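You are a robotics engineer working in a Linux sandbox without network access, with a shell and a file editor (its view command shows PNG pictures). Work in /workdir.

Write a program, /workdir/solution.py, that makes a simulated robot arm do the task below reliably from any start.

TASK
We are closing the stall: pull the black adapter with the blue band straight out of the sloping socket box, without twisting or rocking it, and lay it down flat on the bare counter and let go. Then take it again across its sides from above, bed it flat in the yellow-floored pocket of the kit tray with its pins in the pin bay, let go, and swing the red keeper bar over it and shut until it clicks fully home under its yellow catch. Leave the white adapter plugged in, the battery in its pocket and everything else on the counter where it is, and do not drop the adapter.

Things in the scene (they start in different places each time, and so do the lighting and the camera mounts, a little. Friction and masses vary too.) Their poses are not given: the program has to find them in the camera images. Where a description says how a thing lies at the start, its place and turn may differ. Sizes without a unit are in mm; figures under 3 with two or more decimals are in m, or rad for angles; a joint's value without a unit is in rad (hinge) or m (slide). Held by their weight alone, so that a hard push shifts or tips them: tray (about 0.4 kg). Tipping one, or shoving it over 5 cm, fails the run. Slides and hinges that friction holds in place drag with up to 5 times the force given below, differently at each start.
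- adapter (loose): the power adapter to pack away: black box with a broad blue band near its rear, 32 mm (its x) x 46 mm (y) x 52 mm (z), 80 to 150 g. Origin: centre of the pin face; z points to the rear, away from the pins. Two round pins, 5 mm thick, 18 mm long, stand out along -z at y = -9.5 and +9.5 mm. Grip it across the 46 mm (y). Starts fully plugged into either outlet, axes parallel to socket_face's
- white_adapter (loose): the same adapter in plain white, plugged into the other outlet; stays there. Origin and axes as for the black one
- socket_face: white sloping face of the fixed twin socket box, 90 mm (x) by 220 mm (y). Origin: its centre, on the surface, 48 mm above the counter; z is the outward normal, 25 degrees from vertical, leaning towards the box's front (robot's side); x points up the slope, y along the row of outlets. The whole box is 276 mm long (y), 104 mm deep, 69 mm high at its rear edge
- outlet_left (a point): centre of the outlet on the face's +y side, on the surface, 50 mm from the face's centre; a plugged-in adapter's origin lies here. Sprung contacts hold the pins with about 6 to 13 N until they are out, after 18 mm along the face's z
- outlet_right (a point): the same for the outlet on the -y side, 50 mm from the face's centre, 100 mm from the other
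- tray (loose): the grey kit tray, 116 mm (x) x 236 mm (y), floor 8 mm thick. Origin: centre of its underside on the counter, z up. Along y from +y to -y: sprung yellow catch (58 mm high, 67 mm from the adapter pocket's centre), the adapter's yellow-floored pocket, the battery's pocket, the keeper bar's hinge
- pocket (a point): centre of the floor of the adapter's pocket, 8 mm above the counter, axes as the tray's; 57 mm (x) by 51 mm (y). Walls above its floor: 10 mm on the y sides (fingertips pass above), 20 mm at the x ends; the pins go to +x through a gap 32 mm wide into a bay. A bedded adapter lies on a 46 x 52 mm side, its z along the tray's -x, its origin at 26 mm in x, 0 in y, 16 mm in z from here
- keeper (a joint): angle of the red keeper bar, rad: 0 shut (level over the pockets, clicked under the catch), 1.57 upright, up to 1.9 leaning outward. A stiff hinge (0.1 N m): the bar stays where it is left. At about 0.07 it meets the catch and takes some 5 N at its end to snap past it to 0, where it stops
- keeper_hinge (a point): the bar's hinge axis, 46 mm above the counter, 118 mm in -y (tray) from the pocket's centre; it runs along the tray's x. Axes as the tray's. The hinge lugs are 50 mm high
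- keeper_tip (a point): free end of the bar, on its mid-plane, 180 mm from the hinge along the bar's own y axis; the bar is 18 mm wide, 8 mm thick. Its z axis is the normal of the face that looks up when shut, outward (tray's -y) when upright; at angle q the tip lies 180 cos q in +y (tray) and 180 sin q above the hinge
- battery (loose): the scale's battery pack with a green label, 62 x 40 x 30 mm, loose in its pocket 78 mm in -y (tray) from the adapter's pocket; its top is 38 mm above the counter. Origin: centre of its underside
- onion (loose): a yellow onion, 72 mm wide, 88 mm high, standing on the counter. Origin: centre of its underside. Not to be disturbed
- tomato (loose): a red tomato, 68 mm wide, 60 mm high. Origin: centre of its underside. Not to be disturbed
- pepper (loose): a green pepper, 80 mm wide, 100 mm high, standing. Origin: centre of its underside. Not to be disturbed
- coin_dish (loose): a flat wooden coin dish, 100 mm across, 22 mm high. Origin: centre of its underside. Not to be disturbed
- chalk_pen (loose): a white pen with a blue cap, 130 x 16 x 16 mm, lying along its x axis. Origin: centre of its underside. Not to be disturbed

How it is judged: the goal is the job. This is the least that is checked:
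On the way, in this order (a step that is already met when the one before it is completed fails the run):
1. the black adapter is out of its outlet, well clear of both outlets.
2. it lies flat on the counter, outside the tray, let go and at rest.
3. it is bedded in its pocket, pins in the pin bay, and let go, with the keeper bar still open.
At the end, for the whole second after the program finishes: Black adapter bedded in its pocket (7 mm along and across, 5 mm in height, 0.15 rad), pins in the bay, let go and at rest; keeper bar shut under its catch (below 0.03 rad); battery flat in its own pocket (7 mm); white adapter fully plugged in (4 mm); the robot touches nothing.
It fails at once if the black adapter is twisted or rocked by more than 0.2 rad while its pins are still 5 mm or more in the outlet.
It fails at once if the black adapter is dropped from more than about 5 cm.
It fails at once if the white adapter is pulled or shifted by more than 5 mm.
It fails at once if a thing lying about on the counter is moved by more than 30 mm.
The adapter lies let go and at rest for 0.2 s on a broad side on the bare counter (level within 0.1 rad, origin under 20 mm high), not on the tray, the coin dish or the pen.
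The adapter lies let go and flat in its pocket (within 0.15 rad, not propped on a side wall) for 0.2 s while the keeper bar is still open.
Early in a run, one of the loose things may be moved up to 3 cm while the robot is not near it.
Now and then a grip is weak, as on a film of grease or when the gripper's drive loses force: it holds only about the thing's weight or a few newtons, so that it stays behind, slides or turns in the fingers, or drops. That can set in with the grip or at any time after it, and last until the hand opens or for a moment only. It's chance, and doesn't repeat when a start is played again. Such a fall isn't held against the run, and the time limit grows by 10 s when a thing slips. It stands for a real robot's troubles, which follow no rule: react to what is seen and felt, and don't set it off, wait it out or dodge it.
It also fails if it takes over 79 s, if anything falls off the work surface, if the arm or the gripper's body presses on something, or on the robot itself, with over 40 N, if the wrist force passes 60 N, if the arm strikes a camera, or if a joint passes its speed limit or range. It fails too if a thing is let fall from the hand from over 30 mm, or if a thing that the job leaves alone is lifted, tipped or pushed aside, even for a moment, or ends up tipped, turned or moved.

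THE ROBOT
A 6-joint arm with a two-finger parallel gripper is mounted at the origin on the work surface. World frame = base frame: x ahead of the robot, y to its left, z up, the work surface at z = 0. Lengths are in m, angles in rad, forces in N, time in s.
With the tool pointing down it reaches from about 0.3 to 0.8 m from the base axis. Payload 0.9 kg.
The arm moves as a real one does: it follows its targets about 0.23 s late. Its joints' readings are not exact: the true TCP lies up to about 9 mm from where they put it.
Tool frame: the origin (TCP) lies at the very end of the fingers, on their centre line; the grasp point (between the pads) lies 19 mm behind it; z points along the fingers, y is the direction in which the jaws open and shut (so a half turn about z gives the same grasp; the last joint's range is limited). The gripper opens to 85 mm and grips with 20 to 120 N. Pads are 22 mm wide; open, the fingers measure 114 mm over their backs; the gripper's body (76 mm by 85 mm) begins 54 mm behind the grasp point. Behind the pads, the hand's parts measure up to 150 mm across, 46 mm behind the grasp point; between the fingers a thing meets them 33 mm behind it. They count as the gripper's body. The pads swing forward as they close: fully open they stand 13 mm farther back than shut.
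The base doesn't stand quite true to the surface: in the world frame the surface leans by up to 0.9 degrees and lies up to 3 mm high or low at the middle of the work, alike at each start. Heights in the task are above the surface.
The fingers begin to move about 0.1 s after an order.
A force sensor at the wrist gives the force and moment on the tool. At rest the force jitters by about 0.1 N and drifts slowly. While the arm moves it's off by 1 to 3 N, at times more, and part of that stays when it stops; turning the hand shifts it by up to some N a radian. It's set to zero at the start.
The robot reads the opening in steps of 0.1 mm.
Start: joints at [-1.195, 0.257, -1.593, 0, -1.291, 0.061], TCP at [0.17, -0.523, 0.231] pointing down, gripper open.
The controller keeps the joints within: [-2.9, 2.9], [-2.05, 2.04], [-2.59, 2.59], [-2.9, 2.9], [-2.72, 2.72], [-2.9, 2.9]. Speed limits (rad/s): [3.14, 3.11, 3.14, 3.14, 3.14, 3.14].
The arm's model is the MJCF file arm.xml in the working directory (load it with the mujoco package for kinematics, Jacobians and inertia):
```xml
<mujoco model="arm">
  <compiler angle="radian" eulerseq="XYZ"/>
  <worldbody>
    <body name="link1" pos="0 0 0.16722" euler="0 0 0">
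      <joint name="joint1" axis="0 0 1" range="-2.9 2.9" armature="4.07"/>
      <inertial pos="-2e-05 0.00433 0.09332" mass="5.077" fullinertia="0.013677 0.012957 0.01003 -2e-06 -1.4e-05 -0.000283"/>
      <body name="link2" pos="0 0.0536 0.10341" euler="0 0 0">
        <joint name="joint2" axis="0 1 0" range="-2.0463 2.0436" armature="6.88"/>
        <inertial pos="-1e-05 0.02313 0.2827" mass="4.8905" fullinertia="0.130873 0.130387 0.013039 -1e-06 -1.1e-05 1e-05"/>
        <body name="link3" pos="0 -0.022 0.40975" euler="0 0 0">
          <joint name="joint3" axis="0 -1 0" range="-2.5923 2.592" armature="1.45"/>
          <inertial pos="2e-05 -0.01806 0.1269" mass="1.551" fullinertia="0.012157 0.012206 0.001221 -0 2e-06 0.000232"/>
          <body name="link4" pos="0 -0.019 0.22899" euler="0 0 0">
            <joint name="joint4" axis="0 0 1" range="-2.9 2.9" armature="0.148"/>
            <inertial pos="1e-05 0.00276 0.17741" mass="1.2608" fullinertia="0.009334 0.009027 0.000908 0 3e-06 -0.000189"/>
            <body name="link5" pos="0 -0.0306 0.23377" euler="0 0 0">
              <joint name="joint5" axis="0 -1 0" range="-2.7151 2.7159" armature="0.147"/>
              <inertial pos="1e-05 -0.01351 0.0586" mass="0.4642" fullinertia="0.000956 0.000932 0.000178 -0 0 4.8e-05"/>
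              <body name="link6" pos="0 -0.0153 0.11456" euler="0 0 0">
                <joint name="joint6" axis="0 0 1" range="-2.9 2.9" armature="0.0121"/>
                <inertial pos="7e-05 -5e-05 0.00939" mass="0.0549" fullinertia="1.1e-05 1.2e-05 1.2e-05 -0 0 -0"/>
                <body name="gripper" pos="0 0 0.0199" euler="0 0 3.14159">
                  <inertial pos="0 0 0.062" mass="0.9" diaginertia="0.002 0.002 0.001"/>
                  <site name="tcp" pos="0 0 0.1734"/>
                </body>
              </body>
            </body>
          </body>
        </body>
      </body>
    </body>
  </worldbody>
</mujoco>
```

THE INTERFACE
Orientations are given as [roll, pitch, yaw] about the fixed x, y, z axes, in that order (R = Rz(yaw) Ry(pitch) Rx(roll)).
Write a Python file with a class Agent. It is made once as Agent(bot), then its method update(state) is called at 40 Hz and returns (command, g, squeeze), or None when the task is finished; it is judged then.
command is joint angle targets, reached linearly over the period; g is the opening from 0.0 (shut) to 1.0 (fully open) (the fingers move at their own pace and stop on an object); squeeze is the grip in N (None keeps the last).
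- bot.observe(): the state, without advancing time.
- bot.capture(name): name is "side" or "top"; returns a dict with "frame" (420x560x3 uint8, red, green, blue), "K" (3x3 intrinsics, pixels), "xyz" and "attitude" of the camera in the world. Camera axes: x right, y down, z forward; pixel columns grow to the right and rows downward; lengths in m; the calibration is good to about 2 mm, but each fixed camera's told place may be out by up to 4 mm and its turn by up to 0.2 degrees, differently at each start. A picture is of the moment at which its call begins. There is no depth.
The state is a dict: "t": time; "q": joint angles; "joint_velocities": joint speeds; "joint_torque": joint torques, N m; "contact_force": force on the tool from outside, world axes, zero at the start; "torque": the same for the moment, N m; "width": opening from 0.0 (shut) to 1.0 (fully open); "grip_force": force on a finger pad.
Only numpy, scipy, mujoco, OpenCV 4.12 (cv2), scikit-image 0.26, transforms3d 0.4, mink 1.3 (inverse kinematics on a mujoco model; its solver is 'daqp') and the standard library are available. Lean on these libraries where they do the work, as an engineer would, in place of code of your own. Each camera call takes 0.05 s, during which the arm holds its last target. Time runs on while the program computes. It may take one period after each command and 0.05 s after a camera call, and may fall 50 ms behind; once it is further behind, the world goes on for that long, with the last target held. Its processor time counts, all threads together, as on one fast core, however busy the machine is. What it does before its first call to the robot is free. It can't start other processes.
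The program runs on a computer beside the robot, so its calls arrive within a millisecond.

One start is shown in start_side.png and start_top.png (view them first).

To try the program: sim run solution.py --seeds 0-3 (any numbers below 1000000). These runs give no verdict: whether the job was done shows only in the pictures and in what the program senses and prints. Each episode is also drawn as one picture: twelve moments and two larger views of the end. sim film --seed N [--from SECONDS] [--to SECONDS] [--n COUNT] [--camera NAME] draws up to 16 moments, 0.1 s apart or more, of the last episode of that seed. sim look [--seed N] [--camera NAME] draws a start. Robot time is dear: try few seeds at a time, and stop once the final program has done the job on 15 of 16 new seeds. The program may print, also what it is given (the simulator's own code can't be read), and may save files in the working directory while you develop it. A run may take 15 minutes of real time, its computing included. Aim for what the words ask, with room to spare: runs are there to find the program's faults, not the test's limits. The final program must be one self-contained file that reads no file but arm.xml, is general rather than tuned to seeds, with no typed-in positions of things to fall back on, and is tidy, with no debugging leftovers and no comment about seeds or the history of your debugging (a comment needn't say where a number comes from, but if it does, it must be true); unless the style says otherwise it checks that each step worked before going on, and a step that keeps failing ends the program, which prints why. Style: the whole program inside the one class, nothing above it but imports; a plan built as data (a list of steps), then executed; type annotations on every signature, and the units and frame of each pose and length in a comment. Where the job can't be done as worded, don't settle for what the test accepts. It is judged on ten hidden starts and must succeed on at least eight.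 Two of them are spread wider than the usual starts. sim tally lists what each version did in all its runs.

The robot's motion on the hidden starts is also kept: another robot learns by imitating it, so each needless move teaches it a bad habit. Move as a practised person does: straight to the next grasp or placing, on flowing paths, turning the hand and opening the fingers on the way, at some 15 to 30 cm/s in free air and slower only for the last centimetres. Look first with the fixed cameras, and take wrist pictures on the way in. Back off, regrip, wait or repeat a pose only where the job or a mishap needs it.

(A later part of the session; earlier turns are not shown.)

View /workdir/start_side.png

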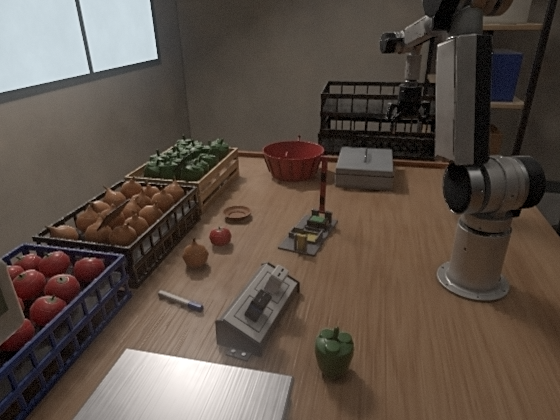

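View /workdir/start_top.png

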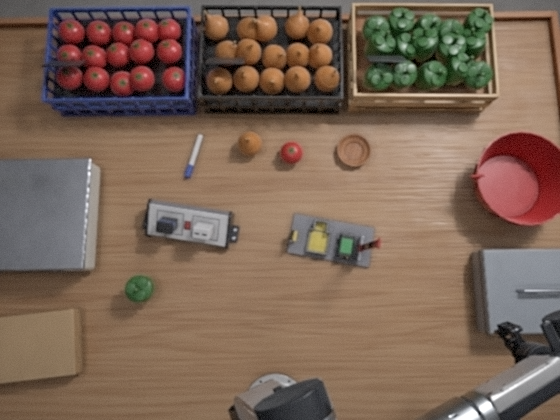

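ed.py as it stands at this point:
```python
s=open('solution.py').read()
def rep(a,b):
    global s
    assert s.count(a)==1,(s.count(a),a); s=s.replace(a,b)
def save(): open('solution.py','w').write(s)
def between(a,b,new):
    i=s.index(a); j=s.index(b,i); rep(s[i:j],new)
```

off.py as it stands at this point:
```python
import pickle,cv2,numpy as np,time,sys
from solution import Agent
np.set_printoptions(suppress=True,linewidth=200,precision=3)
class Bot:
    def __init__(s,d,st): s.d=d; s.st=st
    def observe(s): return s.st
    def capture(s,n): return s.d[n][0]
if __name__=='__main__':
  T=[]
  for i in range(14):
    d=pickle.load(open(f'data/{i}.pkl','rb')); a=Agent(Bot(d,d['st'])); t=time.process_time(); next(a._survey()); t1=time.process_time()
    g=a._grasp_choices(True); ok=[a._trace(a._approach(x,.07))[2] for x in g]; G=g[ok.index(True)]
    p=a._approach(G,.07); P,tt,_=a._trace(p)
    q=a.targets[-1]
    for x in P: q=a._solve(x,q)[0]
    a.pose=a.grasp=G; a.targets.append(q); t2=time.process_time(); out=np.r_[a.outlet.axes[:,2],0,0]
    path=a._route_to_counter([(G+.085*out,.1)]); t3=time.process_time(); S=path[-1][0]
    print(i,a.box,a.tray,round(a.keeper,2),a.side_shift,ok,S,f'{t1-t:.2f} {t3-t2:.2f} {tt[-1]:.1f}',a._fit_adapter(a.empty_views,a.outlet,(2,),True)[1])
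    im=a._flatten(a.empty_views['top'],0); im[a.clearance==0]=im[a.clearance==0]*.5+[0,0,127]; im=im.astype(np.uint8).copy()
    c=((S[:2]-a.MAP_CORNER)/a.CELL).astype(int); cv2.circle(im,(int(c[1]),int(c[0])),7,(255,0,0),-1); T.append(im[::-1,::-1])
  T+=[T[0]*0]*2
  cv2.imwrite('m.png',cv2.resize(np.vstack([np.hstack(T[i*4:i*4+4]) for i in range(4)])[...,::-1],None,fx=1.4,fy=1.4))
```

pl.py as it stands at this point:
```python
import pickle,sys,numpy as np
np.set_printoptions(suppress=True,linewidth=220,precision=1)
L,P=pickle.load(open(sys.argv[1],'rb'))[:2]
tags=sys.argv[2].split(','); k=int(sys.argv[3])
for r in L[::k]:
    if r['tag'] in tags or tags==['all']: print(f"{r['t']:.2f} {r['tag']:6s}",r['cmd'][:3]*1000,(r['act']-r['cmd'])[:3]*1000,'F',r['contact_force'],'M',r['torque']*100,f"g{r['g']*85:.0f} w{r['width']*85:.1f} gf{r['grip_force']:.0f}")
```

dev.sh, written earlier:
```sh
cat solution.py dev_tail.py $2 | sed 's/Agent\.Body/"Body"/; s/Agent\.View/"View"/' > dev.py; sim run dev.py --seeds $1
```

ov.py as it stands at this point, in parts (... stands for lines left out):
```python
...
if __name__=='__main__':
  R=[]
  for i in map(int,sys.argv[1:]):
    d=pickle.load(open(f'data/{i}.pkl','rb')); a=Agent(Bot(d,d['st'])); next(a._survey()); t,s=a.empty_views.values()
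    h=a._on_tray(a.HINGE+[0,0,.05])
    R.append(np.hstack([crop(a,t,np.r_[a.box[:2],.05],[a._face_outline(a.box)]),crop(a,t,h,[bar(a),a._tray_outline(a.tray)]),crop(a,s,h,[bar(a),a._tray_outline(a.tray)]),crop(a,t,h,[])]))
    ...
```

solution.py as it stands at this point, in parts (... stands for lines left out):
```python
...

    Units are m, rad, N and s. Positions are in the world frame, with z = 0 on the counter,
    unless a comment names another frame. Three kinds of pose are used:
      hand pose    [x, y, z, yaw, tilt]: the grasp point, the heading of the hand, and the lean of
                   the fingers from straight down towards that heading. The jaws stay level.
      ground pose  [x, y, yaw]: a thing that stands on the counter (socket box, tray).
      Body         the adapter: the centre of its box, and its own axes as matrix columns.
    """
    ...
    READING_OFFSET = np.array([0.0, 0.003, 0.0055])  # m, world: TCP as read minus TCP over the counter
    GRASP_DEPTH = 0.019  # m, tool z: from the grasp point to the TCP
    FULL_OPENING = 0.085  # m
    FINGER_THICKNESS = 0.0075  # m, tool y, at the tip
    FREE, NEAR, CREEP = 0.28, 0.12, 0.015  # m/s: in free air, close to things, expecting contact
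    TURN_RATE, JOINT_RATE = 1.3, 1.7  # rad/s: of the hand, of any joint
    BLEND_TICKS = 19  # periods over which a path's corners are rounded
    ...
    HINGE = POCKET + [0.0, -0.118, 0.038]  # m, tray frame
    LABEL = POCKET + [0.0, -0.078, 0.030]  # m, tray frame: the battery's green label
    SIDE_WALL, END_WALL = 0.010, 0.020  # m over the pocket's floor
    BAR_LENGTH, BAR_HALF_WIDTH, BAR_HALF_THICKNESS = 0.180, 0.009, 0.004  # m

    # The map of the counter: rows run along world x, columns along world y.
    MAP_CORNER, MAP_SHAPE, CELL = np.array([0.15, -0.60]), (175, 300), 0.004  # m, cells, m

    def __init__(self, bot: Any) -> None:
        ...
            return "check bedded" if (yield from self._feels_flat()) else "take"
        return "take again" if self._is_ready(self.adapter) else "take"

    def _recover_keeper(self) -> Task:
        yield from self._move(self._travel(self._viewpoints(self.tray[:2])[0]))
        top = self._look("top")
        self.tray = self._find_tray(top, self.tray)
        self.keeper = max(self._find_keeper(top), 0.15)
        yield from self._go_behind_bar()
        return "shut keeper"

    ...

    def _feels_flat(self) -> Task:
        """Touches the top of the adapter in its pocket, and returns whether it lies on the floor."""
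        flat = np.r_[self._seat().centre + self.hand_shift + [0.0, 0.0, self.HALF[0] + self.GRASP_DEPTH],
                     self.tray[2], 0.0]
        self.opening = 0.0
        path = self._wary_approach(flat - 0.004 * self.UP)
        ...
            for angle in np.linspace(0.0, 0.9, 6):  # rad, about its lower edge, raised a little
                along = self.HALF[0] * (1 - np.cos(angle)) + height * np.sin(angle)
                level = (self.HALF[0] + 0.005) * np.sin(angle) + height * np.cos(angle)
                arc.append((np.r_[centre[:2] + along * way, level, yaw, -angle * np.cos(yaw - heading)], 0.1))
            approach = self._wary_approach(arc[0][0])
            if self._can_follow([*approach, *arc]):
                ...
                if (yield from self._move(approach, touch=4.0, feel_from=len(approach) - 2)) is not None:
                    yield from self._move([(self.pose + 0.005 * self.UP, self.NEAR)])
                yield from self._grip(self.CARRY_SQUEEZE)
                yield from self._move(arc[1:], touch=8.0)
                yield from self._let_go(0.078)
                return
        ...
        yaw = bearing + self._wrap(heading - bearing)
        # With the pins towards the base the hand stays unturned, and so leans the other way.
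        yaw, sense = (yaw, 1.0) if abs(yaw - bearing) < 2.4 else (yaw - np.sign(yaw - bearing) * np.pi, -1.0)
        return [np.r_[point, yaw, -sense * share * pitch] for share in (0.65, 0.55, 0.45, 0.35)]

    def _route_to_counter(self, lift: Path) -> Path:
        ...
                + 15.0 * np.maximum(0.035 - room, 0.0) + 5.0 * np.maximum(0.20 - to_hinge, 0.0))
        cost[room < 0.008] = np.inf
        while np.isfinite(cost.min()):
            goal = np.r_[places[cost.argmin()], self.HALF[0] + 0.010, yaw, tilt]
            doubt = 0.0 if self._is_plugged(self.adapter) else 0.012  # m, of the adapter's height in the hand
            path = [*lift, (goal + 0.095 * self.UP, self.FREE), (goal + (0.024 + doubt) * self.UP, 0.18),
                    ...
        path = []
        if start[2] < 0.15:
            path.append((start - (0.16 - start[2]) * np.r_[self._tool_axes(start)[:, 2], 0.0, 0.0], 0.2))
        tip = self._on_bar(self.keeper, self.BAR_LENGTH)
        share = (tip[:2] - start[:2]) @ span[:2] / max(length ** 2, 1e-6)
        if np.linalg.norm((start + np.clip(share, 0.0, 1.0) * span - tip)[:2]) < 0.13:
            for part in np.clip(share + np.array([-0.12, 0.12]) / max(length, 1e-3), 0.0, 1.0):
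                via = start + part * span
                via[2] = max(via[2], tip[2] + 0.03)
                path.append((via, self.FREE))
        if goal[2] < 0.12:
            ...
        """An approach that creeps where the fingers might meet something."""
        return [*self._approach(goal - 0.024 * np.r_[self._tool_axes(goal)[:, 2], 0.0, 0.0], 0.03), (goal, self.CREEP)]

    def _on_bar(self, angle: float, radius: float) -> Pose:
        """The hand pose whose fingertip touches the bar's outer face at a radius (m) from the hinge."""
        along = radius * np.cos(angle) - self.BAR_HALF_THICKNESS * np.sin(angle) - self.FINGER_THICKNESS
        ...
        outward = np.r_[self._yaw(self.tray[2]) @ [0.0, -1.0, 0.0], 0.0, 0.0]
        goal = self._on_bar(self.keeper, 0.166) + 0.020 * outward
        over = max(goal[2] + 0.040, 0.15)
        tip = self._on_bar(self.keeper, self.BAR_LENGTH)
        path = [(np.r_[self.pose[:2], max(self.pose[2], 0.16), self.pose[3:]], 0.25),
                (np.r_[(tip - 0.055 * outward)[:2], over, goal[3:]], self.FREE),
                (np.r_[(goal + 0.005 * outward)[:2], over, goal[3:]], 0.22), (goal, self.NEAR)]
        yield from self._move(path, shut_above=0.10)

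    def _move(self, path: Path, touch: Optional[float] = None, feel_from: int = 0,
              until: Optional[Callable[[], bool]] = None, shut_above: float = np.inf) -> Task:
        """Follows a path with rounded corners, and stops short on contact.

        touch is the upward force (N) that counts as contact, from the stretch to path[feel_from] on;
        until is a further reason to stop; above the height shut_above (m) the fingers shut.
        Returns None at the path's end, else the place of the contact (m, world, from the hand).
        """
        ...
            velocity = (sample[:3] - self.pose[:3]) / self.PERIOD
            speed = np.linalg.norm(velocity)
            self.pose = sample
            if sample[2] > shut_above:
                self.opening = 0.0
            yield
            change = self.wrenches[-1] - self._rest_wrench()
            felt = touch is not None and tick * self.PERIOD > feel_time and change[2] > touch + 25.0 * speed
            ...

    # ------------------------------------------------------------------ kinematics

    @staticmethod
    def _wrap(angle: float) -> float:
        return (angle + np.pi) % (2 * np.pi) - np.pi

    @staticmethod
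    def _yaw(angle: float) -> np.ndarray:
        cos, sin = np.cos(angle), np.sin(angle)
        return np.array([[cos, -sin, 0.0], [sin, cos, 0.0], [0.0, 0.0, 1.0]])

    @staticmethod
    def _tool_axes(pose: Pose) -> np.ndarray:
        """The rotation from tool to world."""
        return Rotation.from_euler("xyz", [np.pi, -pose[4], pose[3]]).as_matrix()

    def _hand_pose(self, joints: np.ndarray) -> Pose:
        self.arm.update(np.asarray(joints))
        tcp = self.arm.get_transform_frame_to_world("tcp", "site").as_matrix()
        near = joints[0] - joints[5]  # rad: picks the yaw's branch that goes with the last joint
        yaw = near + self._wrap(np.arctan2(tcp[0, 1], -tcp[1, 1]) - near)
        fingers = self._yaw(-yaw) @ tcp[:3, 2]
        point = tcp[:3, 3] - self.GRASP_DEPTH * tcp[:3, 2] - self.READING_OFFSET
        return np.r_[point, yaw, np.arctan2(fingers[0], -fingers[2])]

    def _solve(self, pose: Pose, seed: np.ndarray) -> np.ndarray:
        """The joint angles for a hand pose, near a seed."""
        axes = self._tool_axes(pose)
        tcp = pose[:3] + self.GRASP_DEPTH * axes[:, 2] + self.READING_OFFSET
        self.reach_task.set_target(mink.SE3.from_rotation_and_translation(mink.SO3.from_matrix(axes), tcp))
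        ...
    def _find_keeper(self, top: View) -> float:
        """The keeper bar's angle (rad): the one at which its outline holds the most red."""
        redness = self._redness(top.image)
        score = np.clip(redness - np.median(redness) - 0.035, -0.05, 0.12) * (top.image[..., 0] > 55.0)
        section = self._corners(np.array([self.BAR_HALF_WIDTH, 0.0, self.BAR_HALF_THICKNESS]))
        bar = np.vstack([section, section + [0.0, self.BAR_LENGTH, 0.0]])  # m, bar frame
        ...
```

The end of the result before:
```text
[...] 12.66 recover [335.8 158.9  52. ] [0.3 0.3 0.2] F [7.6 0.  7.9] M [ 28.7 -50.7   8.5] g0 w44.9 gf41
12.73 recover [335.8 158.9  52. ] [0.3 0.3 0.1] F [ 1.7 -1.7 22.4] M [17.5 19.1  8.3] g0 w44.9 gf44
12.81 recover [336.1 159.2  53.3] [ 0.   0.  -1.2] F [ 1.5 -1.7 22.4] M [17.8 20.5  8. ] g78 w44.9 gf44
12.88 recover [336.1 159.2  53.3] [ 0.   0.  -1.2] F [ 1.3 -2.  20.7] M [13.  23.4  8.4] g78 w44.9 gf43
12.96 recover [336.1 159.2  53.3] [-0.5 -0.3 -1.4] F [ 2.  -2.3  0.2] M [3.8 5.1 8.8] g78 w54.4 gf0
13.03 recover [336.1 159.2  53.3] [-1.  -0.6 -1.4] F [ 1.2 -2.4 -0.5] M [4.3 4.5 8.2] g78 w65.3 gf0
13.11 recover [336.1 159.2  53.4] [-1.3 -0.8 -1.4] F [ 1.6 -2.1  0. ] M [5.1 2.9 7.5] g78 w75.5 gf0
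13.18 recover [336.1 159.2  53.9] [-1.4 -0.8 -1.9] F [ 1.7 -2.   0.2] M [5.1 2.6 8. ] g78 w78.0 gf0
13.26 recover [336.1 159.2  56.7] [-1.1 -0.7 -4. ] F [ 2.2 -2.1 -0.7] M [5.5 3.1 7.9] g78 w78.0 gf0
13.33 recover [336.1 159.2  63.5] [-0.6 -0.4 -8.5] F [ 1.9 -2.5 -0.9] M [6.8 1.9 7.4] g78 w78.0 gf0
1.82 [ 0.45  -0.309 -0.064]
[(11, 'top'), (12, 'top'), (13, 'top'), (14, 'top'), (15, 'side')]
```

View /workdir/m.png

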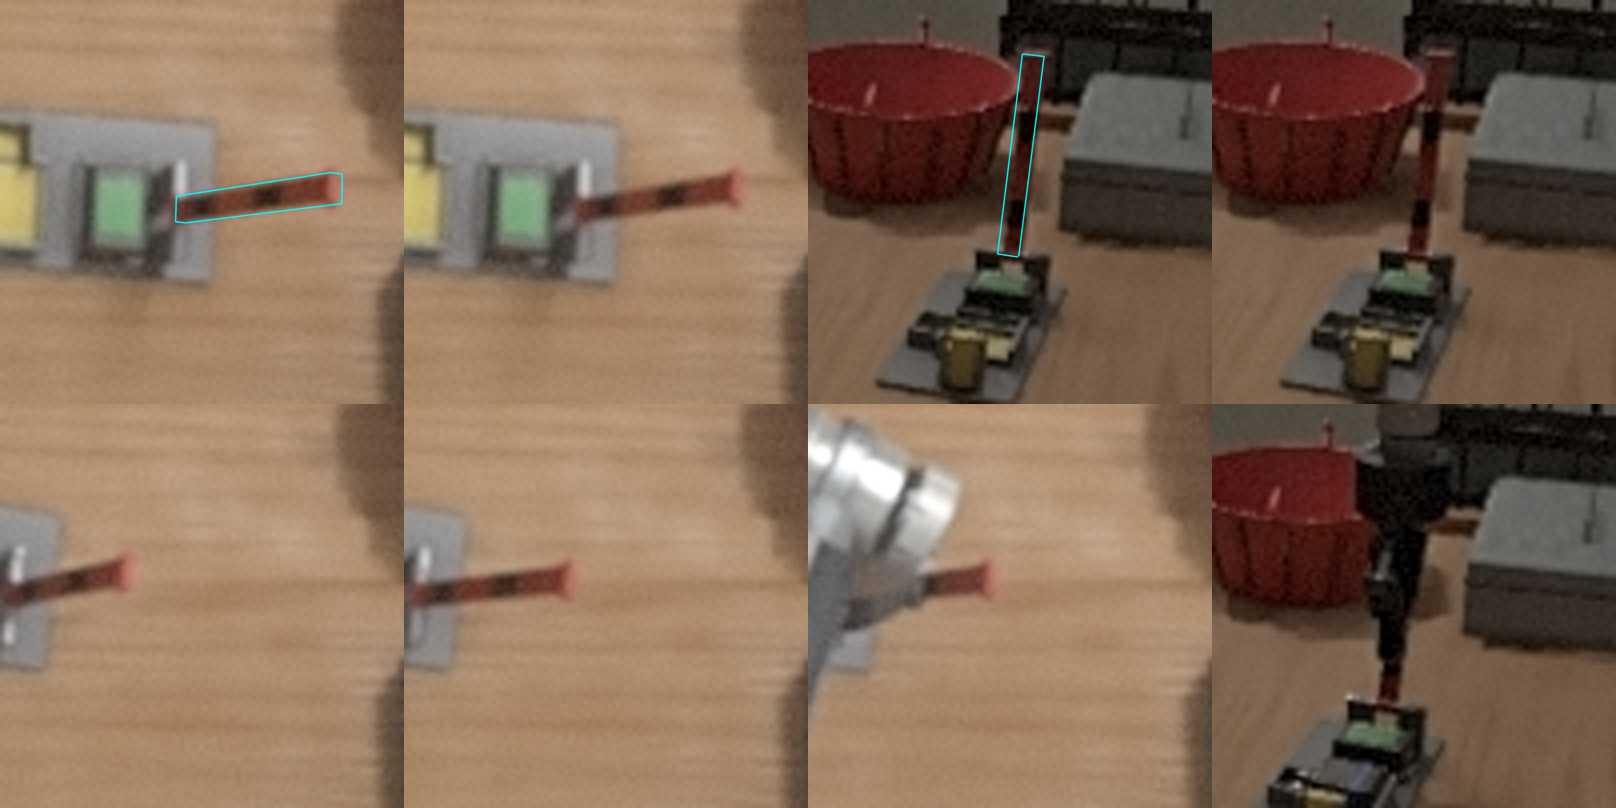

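```bash
cd /workdir; grep -n "0.0, 0.0\]\|np.r_\[.*, 0.0\]\|\[3:\]\|UP = \|np.array(\[0.28" solution.py | head -70; sed -n '/def _take(/,/def _recover(/p' solution.py
```

```text
62:    UP = np.array([0.0, 0.0, 1.0, 0.0, 0.0])  # a hand pose's step of 1 m upwards
201:            out = np.r_[self.outlet.axes[:, 2], 0.0, 0.0]
236:        grasp = np.r_[point, self._pin_heading(self.adapter), 0.0]
247:        goal = np.r_[seat.centre + offset + self.hand_shift, self.grasp[3] + turn, 0.0]
249:        path = [(np.r_[self.pose[:2], height, self.pose[3:]], 0.2), (np.r_[goal[:2], height, goal[3:]], 0.22),
372:            pose = np.array([0.28 * np.cos(bearing), 0.28 * np.sin(bearing), 0.20, bearing, 0.0])
447:        back = -np.r_[pose[:2] / np.linalg.norm(pose[:2]), 0.0, 0.0, 0.0]
450:        return [(pose - 0.035 * np.r_[self._tool_axes(pose)[:, 2], 0.0, 0.0], 0.16), (end, 0.2)]
472:            path.append((start - (0.16 - start[2]) * np.r_[self._tool_axes(start)[:, 2], 0.0, 0.0], 0.2))
481:            path.append((np.r_[goal[:2], 0.15, goal[3:]], self.FREE))
486:        before = goal - standoff * np.r_[self._tool_axes(goal)[:, 2], 0.0, 0.0]
491:        return [*self._approach(goal - 0.024 * np.r_[self._tool_axes(goal)[:, 2], 0.0, 0.0], 0.03), (goal, self.CREEP)]
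497:        return np.r_[self._on_tray(self.HINGE + [0.0, along, level]), self.tray[2], 0.0]
503:        outward = np.r_[self._yaw(self.tray[2]) @ [0.0, -1.0, 0.0], 0.0, 0.0]
507:        path = [(np.r_[self.pose[:2], max(self.pose[2], 0.16), self.pose[3:]], 0.25),
508:                (np.r_[(tip - 0.055 * outward)[:2], over, goal[3:]], self.FREE),
509:                (np.r_[(goal + 0.005 * outward)[:2], over, goal[3:]], 0.22), (goal, self.NEAR)]
544:                self.pose = np.r_[self._hand_pose(self.state["q"])[:3], sample[3:]] + 0.0012 * self.UP
575:                start, step = self.pose, np.r_[np.sign(push) * gap / 2 * jaws, 0.0, 0.0]
623:        force, moment = wrench[:3], wrench[3:]
669:            distance, turn = np.linalg.norm((goal - pose)[:3]), np.abs((goal - pose)[3:]).max()
690:        return self._yaw(self.tray[2]) @ point + np.r_[self.tray[:2], 0.0]
771:        return side._replace(matrix=side.matrix + np.outer(np.r_[shift, 0.0], side.matrix[2]))
848:        fit = np.r_[guess, 0.0]  # the last entry is the outline's swelling by blur, pixels
971:            points = (bar @ turn.T + self.HINGE) @ self._yaw(self.tray[2]).T + np.r_[self.tray[:2], 0.0]
1025:        return np.minimum(cover[:3].sum(axis=0), 1.0), light @ cover[3:]
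    def _take(self) -> Task:
        """Grips the adapter, wherever it is, so that a turn about the jaws will lay it flat."""
        plugged = self._is_plugged(self.adapter)
        grasps = self._grasp_choices(plugged)
        paths = (self._approach(grasp, 0.07) if plugged else self._wary_approach(grasp) for grasp in grasps)
        path = next((path for path in paths if self._can_follow(path)), None)
        if path is None:
            raise self.Fault("the adapter is out of reach")
        self.opening = 0.070
        touch = yield from self._move(path, touch=8.0 if plugged else 4.0, feel_from=len(path) - 2)
        if plugged:
            if touch is not None:
                raise self.Fault("the fingers met something on the way to the adapter")
            top = self._look("top")
            self.tray = self._find_tray(top, self.tray)
            self._refresh_scene(top, self.adapter)
            yield from self._centre_jaws()
        elif touch is not None:  # among other things: grip as deep as the pads have room to swing
            yield from self._move([(self.pose + 0.007 * self.UP, self.NEAR)])
        yield from self._grip(self.PULL_SQUEEZE if plugged else self.CARRY_SQUEEZE)

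    def _lay_down(self) -> Task:
        """Draws the adapter out along its pins, or lifts it, and lays it flat on the bare counter."""
        if self._is_plugged(self.adapter):
            out = np.r_[self.outlet.axes[:, 2], 0.0, 0.0]
            path = [(self.pose + (self.PIN_LENGTH + 0.004) * out, 0.05), (self.pose + 0.085 * out, 0.18)]
        else:
            path = [(self.pose + max(0.125 - self.pose[2], 0.07) * self.UP, 0.18)]
        path = self._route_to_counter(path)
        if (yield from self._move(path, touch=self.TOUCH_FORCE, feel_from=len(path) - 3)) is None:
            raise self.Fault("the adapter did not meet the counter")
        yield from self._let_go(0.070)

    def _check_lying(self) -> Task:
        """Draws the hand back just far enough to see the adapter and the tray in one picture."""
        yield from self._move(self._retreat(self.released, self.targets[-1]))
        top = self._look("top")
        self.tray = self._find_tray(top, self.tray)
        heading = self._pin_heading(self.adapter) + self.released[3] - self.grasp[3]
        expected = self._lying(self.released[:2], heading, 0.0)
        seen, match = self._fit_adapter({"top": top}, expected, free=(0, 1, 5))
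        seen = self._pinpoint(top, seen) if match > self.SURE_MATCH else self._find_adapter({"top": top})
        if seen is None or not self._is_lying(seen):
            raise self.Fault("the adapter is not to be seen lying flat")
        self._refresh_scene(top, seen)
        jaws = expected.axes[:, 1]
        across = (expected.centre - seen.centre - self.hand_shift) @ jaws
        turned = self._wrap(self._pin_heading(seen) - heading)
        if abs(across) > 0.015 or abs(turned) > 0.15:
            raise self.Fault("the adapter does not lie as it was put down")
        # The jaws had the adapter centred, so along them it shows how arm and camera disagree.
        self.hand_shift, self.laid_down = self.hand_shift + across * jaws, True
        self.adapter = self._lying(seen.centre[:2], heading + turned / 2, 0.0)
        if not self._is_ready(self.adapter):
            raise self.Fault("the adapter does not yet lie in line with the pocket")

    def _take_again(self) -> Task:
        """Grips the lying adapter from above, high enough for the fingertips to clear the pocket."""
        point = self.adapter.centre + self.hand_shift + [0.0, 0.0, 0.014]
        grasp = np.r_[point, self._pin_heading(self.adapter), 0.0]
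        self.opening = 0.066
        if (yield from self._move(self._approach(grasp, 0.035), touch=8.0)) is not None:
            raise self.Fault("the fingers met something on the way to the adapter")
        yield from self._grip(self.CARRY_SQUEEZE)

    def _bed(self) -> Task:
        """Lowers the adapter into the pocket, stepping aside from any wall that it lands on."""
        seat = self._seat()
        turn = self._wrap(self.tray[2] - self._pin_heading(self.adapter))
        offset = self._yaw(turn) @ (self.grasp[:3] - self.hand_shift - self.adapter.centre)
        goal = np.r_[seat.centre + offset + self.hand_shift, self.grasp[3] + turn, 0.0]
        height = 0.078 + offset[2] + self.HALF[0]  # m: carries the adapter over the catch
        path = [(np.r_[self.pose[:2], height, self.pose[3:]], 0.2), (np.r_[goal[:2], height, goal[3:]], 0.22),
                (goal + (self.END_WALL + 0.007) * self.UP, self.NEAR)]
        for _ in range(4):
            path.append((goal - 0.004 * self.UP, self.CREEP))
            touch = yield from self._move(path, touch=self.TOUCH_FORCE, feel_from=len(path) - 2)
            above = self._hand_pose(self.state["q"])[2] - goal[2]
            # The height of the contact tells a wall's top from the floor, and which pair of walls it is.
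            misses = np.abs(above - np.array([self.END_WALL, self.SIDE_WALL]))
            if touch is not None and misses.min() < 0.002:
                axis = self._yaw(self.tray[2])[:, misses.argmin()]
                goal[:3] -= 0.0025 * np.sign(touch @ axis) * axis
                path = [(self.pose + 0.004 * self.UP, 0.04), (goal + (above + 0.005) * self.UP, 0.02)]
            elif above < self.END_WALL:
                yield from self._let_go(0.062)
                if touch is None or abs(above) > 0.002 or self.grip_faltered:
                    raise self.Fault("the adapter may have slid in the fingers")
                return
            else:
                break
        raise self.Fault("the adapter does not go into the pocket")

    def _check_bedded(self) -> Task:
        """Moves behind the keeper bar, from where the top camera sees into the pocket."""
        yield from self._go_behind_bar()
        top = self._look("top")
        self.tray = self._find_tray(top, self.tray)
        seen, match = self._fit_adapter({"top": top}, self._seat(), free=(0, 1, 5))
        if match < self.FAINT_MATCH or not self._is_bedded(seen):
            raise self.Fault("the adapter is not bedded in its pocket")

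    def _shut_keeper(self) -> Task:
        """Sweeps the bar down with the shut fingertips and presses it past the catch."""
        rest = self._rest_wrench()[2]
        # Sliding towards the hinge while the bar is steep presses the tray down instead of along.
        angles = np.linspace(self.keeper, 0.11, 14)
        radii = np.interp(angles, [0.5, max(self.keeper, 1.0)], [0.148, 0.166])
        path = [(self._on_bar(angle, radius), 0.17) for angle, radius in zip(angles, radii)]
        home = self._on_bar(0.0, radii[-1])
        path.append((home - 0.004 * self.UP, self.CREEP))

        def height() -> float:  # m over the shut bar
            return self._hand_pose(self.state["q"])[2] - home[2]

        def stopped() -> bool:  # the catch, higher up, may take more force than the stop is given
            return self.state["contact_force"][2] - rest > (7.0 if height() < 0.003 else 20.0)

        touch = yield from self._move(path, until=stopped)
        above = height()
        yield from self._move([(self.pose + 0.06 * self.UP, 0.2)])
        if touch is None:
            raise self.Fault("the fingers did not feel the bar reach its stop")
        if above > 0.004:
            raise self.Fault(f"the bar stopped {1000 * above:.0f} mm short of home")

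    # ------------------------------------------------------------------ recovering from faults

    def _start_over(self) -> Task:
        yield from self._wait(0.2)
        return "survey"

    def _recover(self) -> Task:
```

```bash
cd /workdir; python - <<'E'
from ed import *
import ed
rep('''      hand pose    [x, y, z, yaw, tilt]: the grasp point, the heading of the hand, and the lean of
                   the fingers from straight down towards that heading. The jaws stay level.
''','''      hand pose    [x, y, z, yaw, tilt, roll]: the grasp point; the heading of the hand, square to the
                   jaws; the lean of the fingers from straight down towards that heading, and to its left.
''')
rep("UP = np.array([0.0, 0.0, 1.0, 0.0, 0.0])","UP = np.array([0.0, 0.0, 1.0, 0.0, 0.0, 0.0])")
rep("    FINGER_THICKNESS = 0.0075  # m, tool y, at the tip\n","    PAD_SWING = 0.013  # m, tool z: how far the fully open pads stand back\n")
rep("out = np.r_[self.outlet.axes[:, 2], 0.0, 0.0]","out = self._pose(self.outlet.axes[:, 2])")
rep("grasp = np.r_[point, self._pin_heading(self.adapter), 0.0]","grasp = self._pose(point, self._pin_heading(self.adapter))")
rep("goal = np.r_[seat.centre + offset + self.hand_shift, self.grasp[3] + turn, 0.0]","goal = self._pose(seat.centre + offset + self.hand_shift, self.grasp[3] + turn)")
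rep("pose = np.array([0.28 * np.cos(bearing), 0.28 * np.sin(bearing), 0.20, bearing, 0.0])","pose = self._pose([0.28 * np.cos(bearing), 0.28 * np.sin(bearing), 0.20], bearing)")
rep("back = -np.r_[pose[:2] / np.linalg.norm(pose[:2]), 0.0, 0.0, 0.0]","back = -self._pose([*pose[:2], 0.0]) / np.linalg.norm(pose[:2])")
rep("pose - 0.035 * np.r_[self._tool_axes(pose)[:, 2], 0.0, 0.0]","self._backed(pose, 0.035)")
rep("start - (0.16 - start[2]) * np.r_[self._tool_axes(start)[:, 2], 0.0, 0.0]","self._backed(start, 0.16 - start[2])")
rep("""        before = goal - standoff * np.r_[self._tool_axes(goal)[:, 2], 0.0, 0.0]
        return [*self._travel(before),""","""        return [*self._travel(self._backed(goal, standoff)),""")
rep("goal - 0.024 * np.r_[self._tool_axes(goal)[:, 2], 0.0, 0.0]","self._backed(goal, 0.024)")
rep("np.r_[np.sign(push) * gap / 2 * jaws, 0.0, 0.0]","self._pose(np.sign(push) * gap / 2 * jaws)")
rep("""np.r_[self._seat().centre + self.hand_shift + [0.0, 0.0, self.HALF[0] + self.GRASP_DEPTH],
                     self.tray[2], 0.0]""","""self._pose(self._seat().centre + self.hand_shift, self.tray[2])
        flat[2] += self.HALF[0] + self.GRASP_DEPTH""")
rep("np.r_[centre[:2] + along * way, level, yaw, -angle * np.cos(yaw - heading)]","self._pose([*centre[:2] + along * way, level], yaw, -angle * np.cos(yaw - heading))")
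rep("yield from self._move(arc[1:], touch=8.0)","yield from self._move([(self.pose + 0.003 * self.UP, self.NEAR), *arc[1:]])")
rep("[np.r_[point, yaw, -sense * share * pitch] for","[self._pose(point, yaw, -sense * share * pitch) for")
rep("goal = np.r_[places[cost.argmin()], self.HALF[0] + 0.010, yaw, tilt]","goal = self._pose([*places[cost.argmin()], self.HALF[0] + 0.010], yaw, tilt)")
between('''    @staticmethod
    def _tool_axes''','''    def _solve(''','''    @staticmethod
    def _pose(point: Sequence[float], yaw: float = 0.0, tilt: float = 0.0, roll: float = 0.0) -> Pose:
        """A hand pose, or a step between two, from a point (m, world) and angles (rad)."""
        return np.r_[point, yaw, tilt, roll]

    @staticmethod
    def _tool_axes(pose: Pose) -> np.ndarray:
        """The rotation from tool to world."""
        return Rotation.from_euler("ZXY", [pose[3], pose[5], -pose[4]]).as_matrix() * [1.0, -1.0, -1.0]

    def _backed(self, pose: Pose, distance: float) -> Pose:
        """A hand pose drawn back along its fingers by a distance (m)."""
        return pose - distance * self._pose(self._tool_axes(pose)[:, 2])

    def _hand_pose(self, joints: np.ndarray) -> Pose:
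        self.arm.update(np.asarray(joints))
        tcp = self.arm.get_transform_frame_to_world("tcp", "site").as_matrix()
        yaw, roll, pitch = Rotation.from_matrix(tcp[:3, :3] * [1.0, -1.0, -1.0]).as_euler("ZXY")
        near = joints[0] - joints[5]  # rad: picks the yaw's branch that goes with the last joint
        point = tcp[:3, 3] - self.GRASP_DEPTH * tcp[:3, 2] - self.READING_OFFSET
        return self._pose(point, near + self._wrap(yaw - near), -pitch, roll)

''')
rep("        tip = self._on_bar(self.keeper, self.BAR_LENGTH)\n        share","        tip = self._bar_tip()\n        share")
rep("np.linalg.norm((start + np.clip(share, 0.0, 1.0) * span - tip)[:2])","np.linalg.norm((start + np.clip(share, 0.0, 1.0) * span)[:2] - tip[:2])")
rep("tip[2] + 0.03)","tip[2] + 0.05)")
between("    def _on_bar(","    def _move(",'''    def _bar_tip(self) -> np.ndarray:
        """The free end of the keeper bar (m, world)."""
        return self._on_tray(self.HINGE + self.BAR_LENGTH * np.array([0.0, np.cos(self.keeper), np.sin(self.keeper)]))

    def _on_bar(self, angle: float, freed: float, tilt: float = 0.0) -> tuple[Pose, float]:
        """The hand pose and opening (m) that put the outer fingertip on the bar at an angle (rad).

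        With freed at 0 the fingers lie along the bar, one on each face; at 1 they stand upright and
        open, and the inner one is beyond the catch.
        """
        opening = np.interp(freed, [0.0, 0.7], [self.BAR_HOLD, self.BAR_PRESS])
        radius = np.interp(freed, [0.0, 0.8], [0.154, 0.144])  # m: sliding inwards presses the tray down
        turn = self._pose(np.zeros(3), self.tray[2], (1 - freed) * tilt, (1 - freed) * (angle - np.pi / 2))
        _, outward, fingers = self._tool_axes(turn).T
        on_bar = Rotation.from_euler("x", angle).apply([0.0, radius, self.BAR_HALF_THICKNESS])
        depth = self.GRASP_DEPTH - self.PAD_SWING * (opening / self.FULL_OPENING) ** 2
        point = self._on_tray(self.HINGE + on_bar) + self.hand_shift - opening / 2 * outward - depth * fingers
        return turn + self._pose(point), float(opening)

    def _sweep(self) -> tuple[list[Pose], list[float]]:
        """Hand poses and openings (m) that swing the keeper bar from where it stands to just above its catch."""
        steep = self.keeper > self.BAR_FREE_ANGLE
        angles = np.linspace(self.keeper + (0.0 if steep else 0.1), 0.11, 18)
        freed = np.interp(angles, [0.2, self.BAR_FREE_ANGLE], [1.0, 0.0 if steep else 1.0])
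        for tilt in (0.0, 0.2, 0.4):  # rad: pointing the fingers away from the base lengthens the reach
            poses, openings = zip(*(self._on_bar(angle, share, tilt) for angle, share in zip(angles, freed)))
            if self._can_follow([(pose, self.FREE) for pose in (self._backed(poses[0], 0.06), *poses)]):
                return list(poses), list(openings)
        raise self.Fault("the keeper bar is out of reach")

    # ------------------------------------------------------------------ moving and feeling

    def _go_to_bar(self) -> Task:
        """Rises over the keeper bar and comes down along it, with a finger on each side."""
        poses, openings = self._sweep()
        over = self._backed(poses[0], 0.058)
        path = [(np.r_[self.pose[:2], max(self.pose[2], over[2] - 0.08), self.pose[3:]], self.FREE)]
        if self.keeper > self.BAR_FREE_ANGLE:
            inward = self._pose(self._yaw(self.tray[2])[:, 1])
            path.append((over + min(0.05, max((self.pose - over) @ inward, 0.0)) * inward, self.FREE))
        path += [(over, 0.2), (poses[0], self.NEAR)]
        opening = max(openings[0], 0.044)
        if (yield from self._move(path, touch=6.0, jaws=lambda pose: opening if pose[2] > 0.1 else self.opening)) is not None:
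            raise self.Fault("the fingers met something on the way to the bar")

''')
rep("until: Optional[Callable[[], bool]] = None, shut_above: float = np.inf)","until: Optional[Callable[[], bool]] = None, jaws: Optional[Callable[[Pose], float]] = None)")
rep("above the height shut_above (m) the fingers shut.","jaws gives the opening (m) for each hand pose on the way.")
rep("""            if sample[2] > shut_above:
                self.opening = 0.0
""","""            if jaws is not None:
                self.opening = jaws(sample)
""")
rep("    BAR_LENGTH, BAR_HALF_WIDTH, BAR_HALF_THICKNESS = 0.180, 0.009, 0.004  # m\n","""    BAR_LENGTH, BAR_HALF_WIDTH, BAR_HALF_THICKNESS = 0.180, 0.009, 0.004  # m
    BAR_HOLD, BAR_PRESS = 0.009, 0.072  # m: the opening around the steep bar, and for pressing it home
    BAR_FREE_ANGLE = 0.95  # rad: below this a push on the bar no longer drags the tray along
""")
between("    def _check_bedded(","        def height()",'''    def _check_bedded(self) -> Task:
        """Moves on to the keeper bar, and from there looks into the pocket as far as the arm lets it."""
        yield from self._go_to_bar()
        top = self._look("top")
        seen, match = self._fit_adapter({"top": top}, self._seat(), free=(0, 1, 5))
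        if match < -self.FAIR_MATCH or (match > self.SURE_MATCH and not self._is_bedded(seen)):
            raise self.Fault("the adapter is not bedded in its pocket")

    def _shut_keeper(self) -> Task:
        """Swings the bar over and presses it past the catch.

        A push on the steep bar can slide the tray instead of turning the stiff hinge, so at first
        the bar is held between the pads and the hand rolls with it.
        """
        poses, openings = self._sweep()
        self.opening, self.squeeze = openings[0], self.PULL_SQUEEZE
        for _ in range(20):
            yield
            if self._width() < self.opening + 0.008:
                break
        rest = self._rest_wrench()[2]
        home = self._on_bar(0.0, 1.0)[0]
        path = [(pose, 0.14) for pose in poses] + [(home - 0.004 * self.UP, self.CREEP)]
        rising = np.argsort([pose[2] for pose in poses])
        heights, openings = np.array(poses)[rising, 2], np.array(openings)[rising]

''')
rep("touch = yield from self._move(path, until=stopped)","touch = yield from self._move(path, until=stopped, jaws=lambda pose: np.interp(pose[2], heights, openings))")
rep("(7.0 if height() < 0.003 else 20.0)","(7.0 if height() < 0.003 else 20.0) and height() < 0.03")
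rep('''        self.keeper = max(self._find_keeper(top), 0.15)
        yield from self._go_behind_bar()''','''        self.keeper = max(self._find_keeper(top), 0.1)
        yield from self._go_to_bar()''')
rep('''    def _recover_keeper(self) -> Task:
''','''    def _recover_keeper(self) -> Task:
        self.opening = max(self._width(), 0.044)
        yield from self._move([(self._backed(self.pose, 0.05), self.NEAR)])
''')
rep('''touch=8.0)) is not None:
            raise self.Fault("the fingers met something on the way to the adapter")
        yield from self._grip(self.CARRY''','''touch=8.0)) is not None:
            self.laid_down = False
            raise self.Fault("there is no room for the fingers beside the adapter")
        yield from self._grip(self.CARRY''')
rep("        self.opening = 0.070\n        touch","        self.opening = 0.066 if self._is_lying(self.adapter) else 0.070\n        touch")
rep("np.clip(redness - np.median(redness) - 0.035, -0.05, 0.12)","np.clip(redness - np.median(redness) - 0.045, -0.07, 0.10)")
save()
E
python - <<'E'
from off import *
for i in range(14):
    d=pickle.load(open(f'data/{i}.pkl','rb')); a=Agent(Bot(d,d['st'])); next(a._survey())
    p=a._pose(a._seat().centre,a.tray[2]); *_,(_,q,_)=a._trace([(p,.3)]); a.pose=p; a.targets.append(q); t=time.process_time(); P,O=a._sweep(); print(i,round(a.keeper,2),P[0],round(time.process_time()-t,3),round(sum(x[2] for x in a._trace([(x,.14) for x in P[:1]]+[(x,.14) for x in P]))-sum(x[2] for x in a._trace([(P[0],.14)])),2))
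print(np.c_[P,O])
E
sh dev.sh 15 | grep -v drawn; python pl.py logs/r513_203.pkl shut_keeper 3
```

```text
0 1.48 [ 0.427 -0.358  0.218  0.217  0.    -0.091] 0.012 1.79
1 1.54 [ 0.561 -0.368  0.219 -0.217  0.    -0.031] 0.01 1.82
2 1.64 [ 0.521 -0.217  0.218  0.281  0.     0.069] 0.013 1.96
3 1.84 [ 0.54  -0.385  0.213 -0.128  0.     0.269] 0.011 2.19
4 1.52 [ 0.474 -0.367  0.219 -0.069  0.    -0.051] 0.01 1.79
5 1.82 [ 0.529 -0.342  0.214  0.277  0.     0.249] 0.012 2.18
6 1.42 [ 0.412 -0.204  0.217 -0.27   0.    -0.151] 0.01 1.67
7 1.48 [ 0.472 -0.382  0.218  0.299  0.    -0.091] 0.011 1.78
8 1.46 [ 0.46  -0.247  0.218 -0.146  0.    -0.111] 0.009 1.72
9 1.76 [ 0.587 -0.252  0.216 -0.113  0.     0.189] 0.011 2.09
10 1.78 [ 0.435 -0.246  0.215 -0.217  0.     0.209] 0.011 2.12
11 1.5 [ 0.565 -0.316  0.218  0.105  0.    -0.071] 0.01 1.77
12 1.82 [ 0.42  -0.428  0.214 -0.021  0.     0.249] 0.01 2.18
13 1.76 [ 0.532 -0.395  0.216  0.012  0.     0.189] 0.01 2.09
[[ 0.532 -0.395  0.216  0.012  0.     0.189  0.009]
 [ 0.532 -0.378  0.218  0.012  0.     0.092  0.009]
 [ 0.532 -0.361  0.219  0.012  0.    -0.005  0.009]
 [ 0.531 -0.345  0.218  0.012  0.    -0.102  0.009]
 [ 0.531 -0.328  0.215  0.012  0.    -0.199  0.009]
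 [ 0.531 -0.312  0.211  0.012  0.    -0.296  0.009]
 [ 0.531 -0.296  0.205  0.012  0.    -0.393  0.009]
 [ 0.531 -0.281  0.198  0.012  0.    -0.49   0.009]
 [ 0.53  -0.266  0.19   0.012  0.    -0.587  0.009]
 [ 0.53  -0.252  0.177  0.012  0.    -0.626  0.017]
 [ 0.53  -0.237  0.162  0.012  0.    -0.614  0.028]
 [ 0.53  -0.224  0.147  0.012  0.    -0.577  0.04 ]
 [ 0.53  -0.213  0.132  0.012  0.    -0.514  0.052]
 [ 0.53  -0.202  0.117  0.012  0.    -0.427  0.063]
 [ 0.53  -0.194  0.104  0.012  0.    -0.314  0.072]
 [ 0.53  -0.189  0.096  0.012  0.    -0.176  0.072]
 [ 0.529 -0.186  0.089  0.012  0.    -0.013  0.072]
 [ 0.529 -0.184  0.075  0.012  0.     0.     0.072]]
seed 15: ran (24.45 s, 0.07 s of it while the program computed)
  peaks (forces smoothed over 0.04 s; joint_speed as a share of its limit): {'wrist_N': 22.76, 'joint_speed': 0.48}
  printed:
    [0.0 survey] [0.2 take] centred 0.0 [5.3 lay down] touch z 23.2 at [47. -5.] [-2.2  0.3 14.9] [9.4 check lying] fit [-0.1  1.9  0. ] 0.005 1.26 tray [ 449.5 -309.   -67. ]
    pin [0.4 1.5] -0.021 [10.6 take again] [12.2 bed] touch z 38.6 at [ -8. -34.] [0.  1.5 5.8] [16.0 check bedded] fit [-0.9  2.6  0. ] 0.015 0.66 tray [ 449.5 -309.   -67. ]
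    [18.4 shut keeper] touch z 61.0 at [-2. -9.] [-1.1 -1.8  5.5] 23.1 s: the adapter is bedded and the keeper bar is shut.
    logs/r513_203.pkl
1 run
18.48 shut_keeper [ 428.2 -431.2  214.4] [ 0.3  0.2 -0.4] F [-2.4 -0.2  0.7] M [-13.1  -8.1   0.8] g9 w44.0 gf0
18.55 shut_keeper [ 428.2 -431.2  214.4] [ 0.3  0.2 -0.4] F [-2.4 -0.4  0.9] M [-13.5  -7.4   1. ] g9 w44.0 gf0
18.62 shut_keeper [ 428.2 -431.2  214.4] [ 0.3  0.2 -0.4] F [-2.3 -0.4  0.6] M [-12.4  -7.3   1.3] g9 w34.5 gf0
18.70 shut_keeper [ 428.2 -431.2  214.4] [ 0.3  0.2 -0.4] F [-2.4 -0.3  0.7] M [-12.5  -7.5   0.5] g9 w23.3 gf0
18.77 shut_keeper [ 428.2 -431.2  214.4] [ 0.3  0.1 -0.4] F [-2.9 -4.4 -0.2] M [-76.9  -1.4   2.2] g9 w12.1 gf1
18.85 shut_keeper [ 428.2 -430.8  214.5] [ 0.3 -0.2 -0.5] F [-2.6  0.   0.5] M [-13.4  -7.6   1.3] g9 w9.1 gf0
18.93 shut_keeper [ 428.4 -428.9  214.9] [ 0.  -2.1 -0.9] F [-2.8 -0.3  1.3] M [-16.2 -10.7   1. ] g9 w9.1 gf0
19.00 shut_keeper [ 428.7 -424.2  215.6] [-0.7 -6.2 -2.7] F [-2.3 -3.8  1.7] M [-54.1 -17.4  -1.4] g9 w9.1 gf1
19.07 shut_keeper [ 429.2 -416.6  216.7] [ -2.  -11.5  -4.1] F [-3.2 -4.1 -1.4] M [-60.7  -0.3   1.3] g9 w9.1 gf1
19.15 shut_keeper [ 429.8 -406.9  217.7] [ -2.5 -14.1  -4.4] F [-2.2 -2.7 -1.9] M [-13.9  -6.8  -1.1] g9 w9.1 gf8
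19.23 shut_keeper [ 430.5 -396.6  218.2] [ -2.2 -14.3  -3.4] F [-4.1 -2.2 -2.6] M [20.8 -9.9  0.6] g9 w9.1 gf11
19.30 shut_keeper [ 431.2 -386.1  218.1] [ -1.7 -14.2  -1.5] F [-2.7 -0.9 -2.1] M [18.9 -9.3  2. ] g9 w9.1 gf11
19.38 shut_keeper [ 431.9 -375.7  217.4] [ -1.4 -13.8   0.3] F [-2.3 -0.9 -2. ] M [25.1 -6.7  1.1] g9 w9.1 gf10
19.45 shut_keeper [ 432.6 -365.3  216.1] [ -1.3 -13.6   1.6] F [-2.5 -1.  -2.7] M [ 30.  -10.5   2.9] g9 w9.1 gf11
19.52 shut_keeper [ 433.3 -355.1  214.1] [ -1.2 -13.8   2.9] F [-2.1  0.1  3.2] M [44.2 -1.8  1.7] g9 w9.1 gf13
19.60 shut_keeper [ 434.  -345.   211.5] [ -1.  -14.    4.5] F [-3.4  1.8  8.4] M [60.4 12.3 -1.3] g9 w9.1 gf16
19.68 shut_keeper [ 434.7 -335.   208.3] [ -0.7 -14.    6.1] F [-5.6  3.3 16.7] M [72.5 30.6 -5.7] g9 w9.1 gf18
19.75 shut_keeper [ 435.3 -325.3  204.5] [ -0.5 -13.8   7.7] F [-7.3  6.8 22.5] M [ 82.   56.8 -18.2] g9 w9.1 gf21
19.82 shut_keeper [ 435.9 -315.8  200.1] [  0.3 -13.4   8.8] F [-5.   6.3 22.9] M [44.1 23.9 -6.1] g9 w9.1 gf15
19.90 shut_keeper [ 436.6 -306.7  195.1] [  0.8 -12.9   9.4] F [-2.9  4.8 15.2] M [ 9.  -4.1  5.9] g9 w9.1 gf8
19.98 shut_keeper [ 437.1 -297.9  189.5] [  0.2 -11.7   8.4] F [-1.1 -0.9  4.4] M [ -4.2 -32.   20.9] g10 w9.1 gf2
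20.05 shut_keeper [ 437.7 -289.6  183.2] [ -1.2 -10.8   8.8] F [-1.3 -3.5  1.8] M [ -3.4 -29.1  20.9] g13 w9.1 gf1
20.12 shut_keeper [ 438.2 -281.7  176.4] [ -0.9 -10.2  10.4] F [-3.8 -1.2  2.9] M [-1.4 13.9 -8.6] g17 w10.7 gf1
20.20 shut_keeper [ 438.7 -274.2  169.1] [-0.3 -9.7 11.2] F [-4.  -1.3  2.9] M [-17.6  11.3  -4. ] g23 w13.6 gf1
20.27 shut_keeper [ 439.2 -267.   161.5] [-0.3 -9.5 11.8] F [-1.9 -0.2  3.6] M [-18.7 -11.7  13.3] g29 w18.6 gf2
20.35 shut_keeper [ 439.7 -260.1  153.6] [-0.4 -9.7 12.4] F [-3.4 -0.4  3.6] M [-17.1   6.3  -2.2] g35 w24.4 gf2
20.43 shut_keeper [ 440.1 -253.5  145.4] [-0.2 -9.6 12.1] F [-2.6 -0.   3.5] M [-15.1  -2.6   4.5] g41 w30.4 gf2
20.50 shut_keeper [ 440.6 -247.1  137.1] [-0.4 -9.  11.5] F [-2.6 -0.9  4.3] M [-12.8  -4.4   6.9] g48 w36.6 gf2
20.57 shut_keeper [ 441.  -240.8  128.7] [-0.6 -8.4 11.4] F [-2.6 -0.5  5. ] M [-11.   -9.1  10.2] g54 w42.9 gf2
20.65 shut_keeper [ 441.4 -234.8  120.3] [-1.  -6.5 10.6] F [-1.2 -1.6  4.7] M [ -8.4 -36.3  27.9] g61 w49.2 gf2
20.73 shut_keeper [ 441.7 -229.3  112.2] [-1.6 -5.1  9.8] F [-1.1  1.   3.3] M [ -0.7 -27.1  19.8] g67 w55.7 gf2
20.80 shut_keeper [ 442.1 -224.7  105. ] [-1.7 -4.   9.1] F [-1.9  1.3  4.4] M [ 5.9 -6.4  4.7] g72 w62.3 gf2
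20.88 shut_keeper [ 442.3 -221.3   98.8] [-1.5 -2.8  8. ] F [-2.   1.2  4.8] M [11.2  2.2 -0.6] g72 w68.0 gf2
20.95 shut_keeper [ 442.5 -218.8   93. ] [-1.2 -1.7  7.5] F [-3.7  1.5  4.6] M [13.9 16.7 -7.1] g72 w72.0 gf2
21.02 shut_keeper [ 442.6 -216.9   87. ] [-0.2 -1.4  7.8] F [-3.6  2.4  3.6] M [10.2 28.  -8.6] g72 w72.0 gf1
21.10 shut_keeper [ 442.7 -215.5   81.2] [ 0.2 -1.6  8. ] F [-3.4  0.3  3. ] M [21.9 15.9 -4.4] g72 w72.0 gf2
21.18 shut_keeper [ 442.7 -214.6   76.7] [ 0.2 -1.6  6.5] F [-4.  1.  4.] M [32.  -0.8  1.6] g72 w72.0 gf2
21.25 shut_keeper [ 442.8 -214.1   73.9] [ 0.  -1.   3.7] F [-1.1 -0.3  3. ] M [  1.  -29.7   6.3] g72 w72.0 gf1
21.32 shut_keeper [ 442.8 -214.    72.5] [-0.5 -0.3  1.7] F [-1.4 -3.6  3.2] M [-48.3 -34.9   6.6] g72 w72.0 gf1
21.40 shut_keeper [ 442.8 -213.9   71.3] [-0.7  0.1  1.3] F [-2.4 -1.5  3.2] M [-23.  -15.    3.2] g72 w72.0 gf1
21.48 shut_keeper [ 442.8 -213.8   70.2] [-0.4 -0.1  2. ] F [-5.2  0.9  3.1] M [ 5.  40.9 -6.8] g72 w72.0 gf1
21.55 shut_keeper [ 442.8 -213.8   69.1] [ 0.9 -0.2  2.6] F [-3.7 -0.1  3.9] M [-1.1 26.6 -5.2] g72 w72.0 gf1
21.62 shut_keeper [ 442.8 -213.7   68. ] [ 1.1 -0.2  2.4] F [-3.3  0.8  3.8] M [12.2  9.3 -1. ] g72 w72.0 gf1
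21.70 shut_keeper [ 442.8 -213.6   66.9] [ 1.1 -0.2  2.4] F [-4.1  2.4 11.5] M [15.6 21.5 -3.8] g72 w72.0 gf6
21.77 shut_keeper [ 442.8 -213.6   65.7] [ 1.1 -0.2  2.6] F [-3.9  2.5  9.9] M [16.5 15.2 -2. ] g72 w72.0 gf5
21.85 shut_keeper [ 442.8 -213.5   64.6] [ 1.  -0.3  2.4] F [-2.1  4.2  8.3] M [ 44.8 -11.5   3.9] g72 w72.0 gf4
21.93 shut_keeper [ 442.8 -213.4   63.5] [ 0.9 -0.3  2.2] F [-1.3  3.4  5.8] M [ 42.6 -27.7   6.5] g72 w72.0 gf3
22.00 shut_keeper [ 442.8 -213.3   62.4] [ 0.8 -0.3  1.9] F [-0.6  1.3  3.7] M [ 23.5 -36.5   7.1] g72 w72.0 gf2
22.07 shut_keeper [ 442.8 -213.3   61.2] [ 0.4 -0.3  1.6] F [-1.1 -0.6  1.5] M [ -5.3 -22.8   4.8] g72 w72.0 gf0
22.15 shut_keeper [ 442.8 -213.2   60.1] [-0.6  0.   1.1] F [-2.6 -0.8  4.9] M [-26.3 -17.3   5.6] g72 w72.0 gf3
22.23 shut_keeper [ 442.3 -213.2   62.2] [ 0.  -0.  -1.4] F [-4.3  0.7 14. ] M [-24.6  23.4  -4.6] g72 w72.0 gf7
22.30 shut_keeper [ 442.3 -213.2   63.3] [ 0.  -0.  -2.5] F [-4.1  0.6 14.1] M [-25.6  22.4  -4.4] g72 w72.0 gf7
22.38 shut_keeper [ 442.3 -213.2   67.3] [ 0.  -0.  -6.3] F [-3.9  0.7  9.9] M [-9.6 20.3 -3.6] g72 w72.0 gf5
22.45 shut_keeper [ 442.3 -213.2   75.6] [ -0.8   0.3 -13. ] F [-1.7 -0.4  0. ] M [  0.1 -11.    4. ] g72 w72.0 gf0
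22.52 shut_keeper [ 442.3 -213.2   87.7] [ -3.2   1.3 -19.7] F [-1.7 -1.2 -0.4] M [ 3.6 -5.4  1.9] g72 w72.0 gf0
22.60 shut_keeper [ 442.3 -213.2  101. ] [ -3.    1.2 -21.4] F [-1.  -2.2 -0.3] M [ 2.3 -6.7  2.3] g72 w72.0 gf0
22.68 shut_keeper [ 442.3 -213.2  112. ] [ -1.2   0.5 -17.6] F [-2.7 -1.4  0.4] M [ 2.2 -9.2  2.8] g72 w72.0 gf0
22.75 shut_keeper [ 442.3 -213.2  118.8] [ -0.1   0.1 -11. ] F [-2.7 -0.  -0.2] M [ 2.2 -9.7  3.1] g72 w72.0 gf0
22.82 shut_keeper [ 442.3 -213.2  121.6] [ 0.1 -0.  -4.5] F [-1.6  0.4  1.9] M [ 1.1 -8.5  3.5] g72 w72.0 gf0
22.90 shut_keeper [ 442.3 -213.2  122.2] [ 0.1 -0.  -0.4] F [-1.8 -0.1  1.2] M [ 1.5 -7.6  2.4] g72 w72.0 gf0
22.98 shut_keeper [ 442.3 -213.2  122.2] [-0.2  0.1  0.5] F [-2.2 -0.2  0.6] M [ 2.  -6.8  2.4] g72 w72.0 gf0
23.05 shut_keeper [ 442.3 -213.2  122.2] [-0.3  0.1  0.5] F [-2.4 -0.1  0.1] M [ 1.5 -7.   2.2] g72 w72.0 gf0
```

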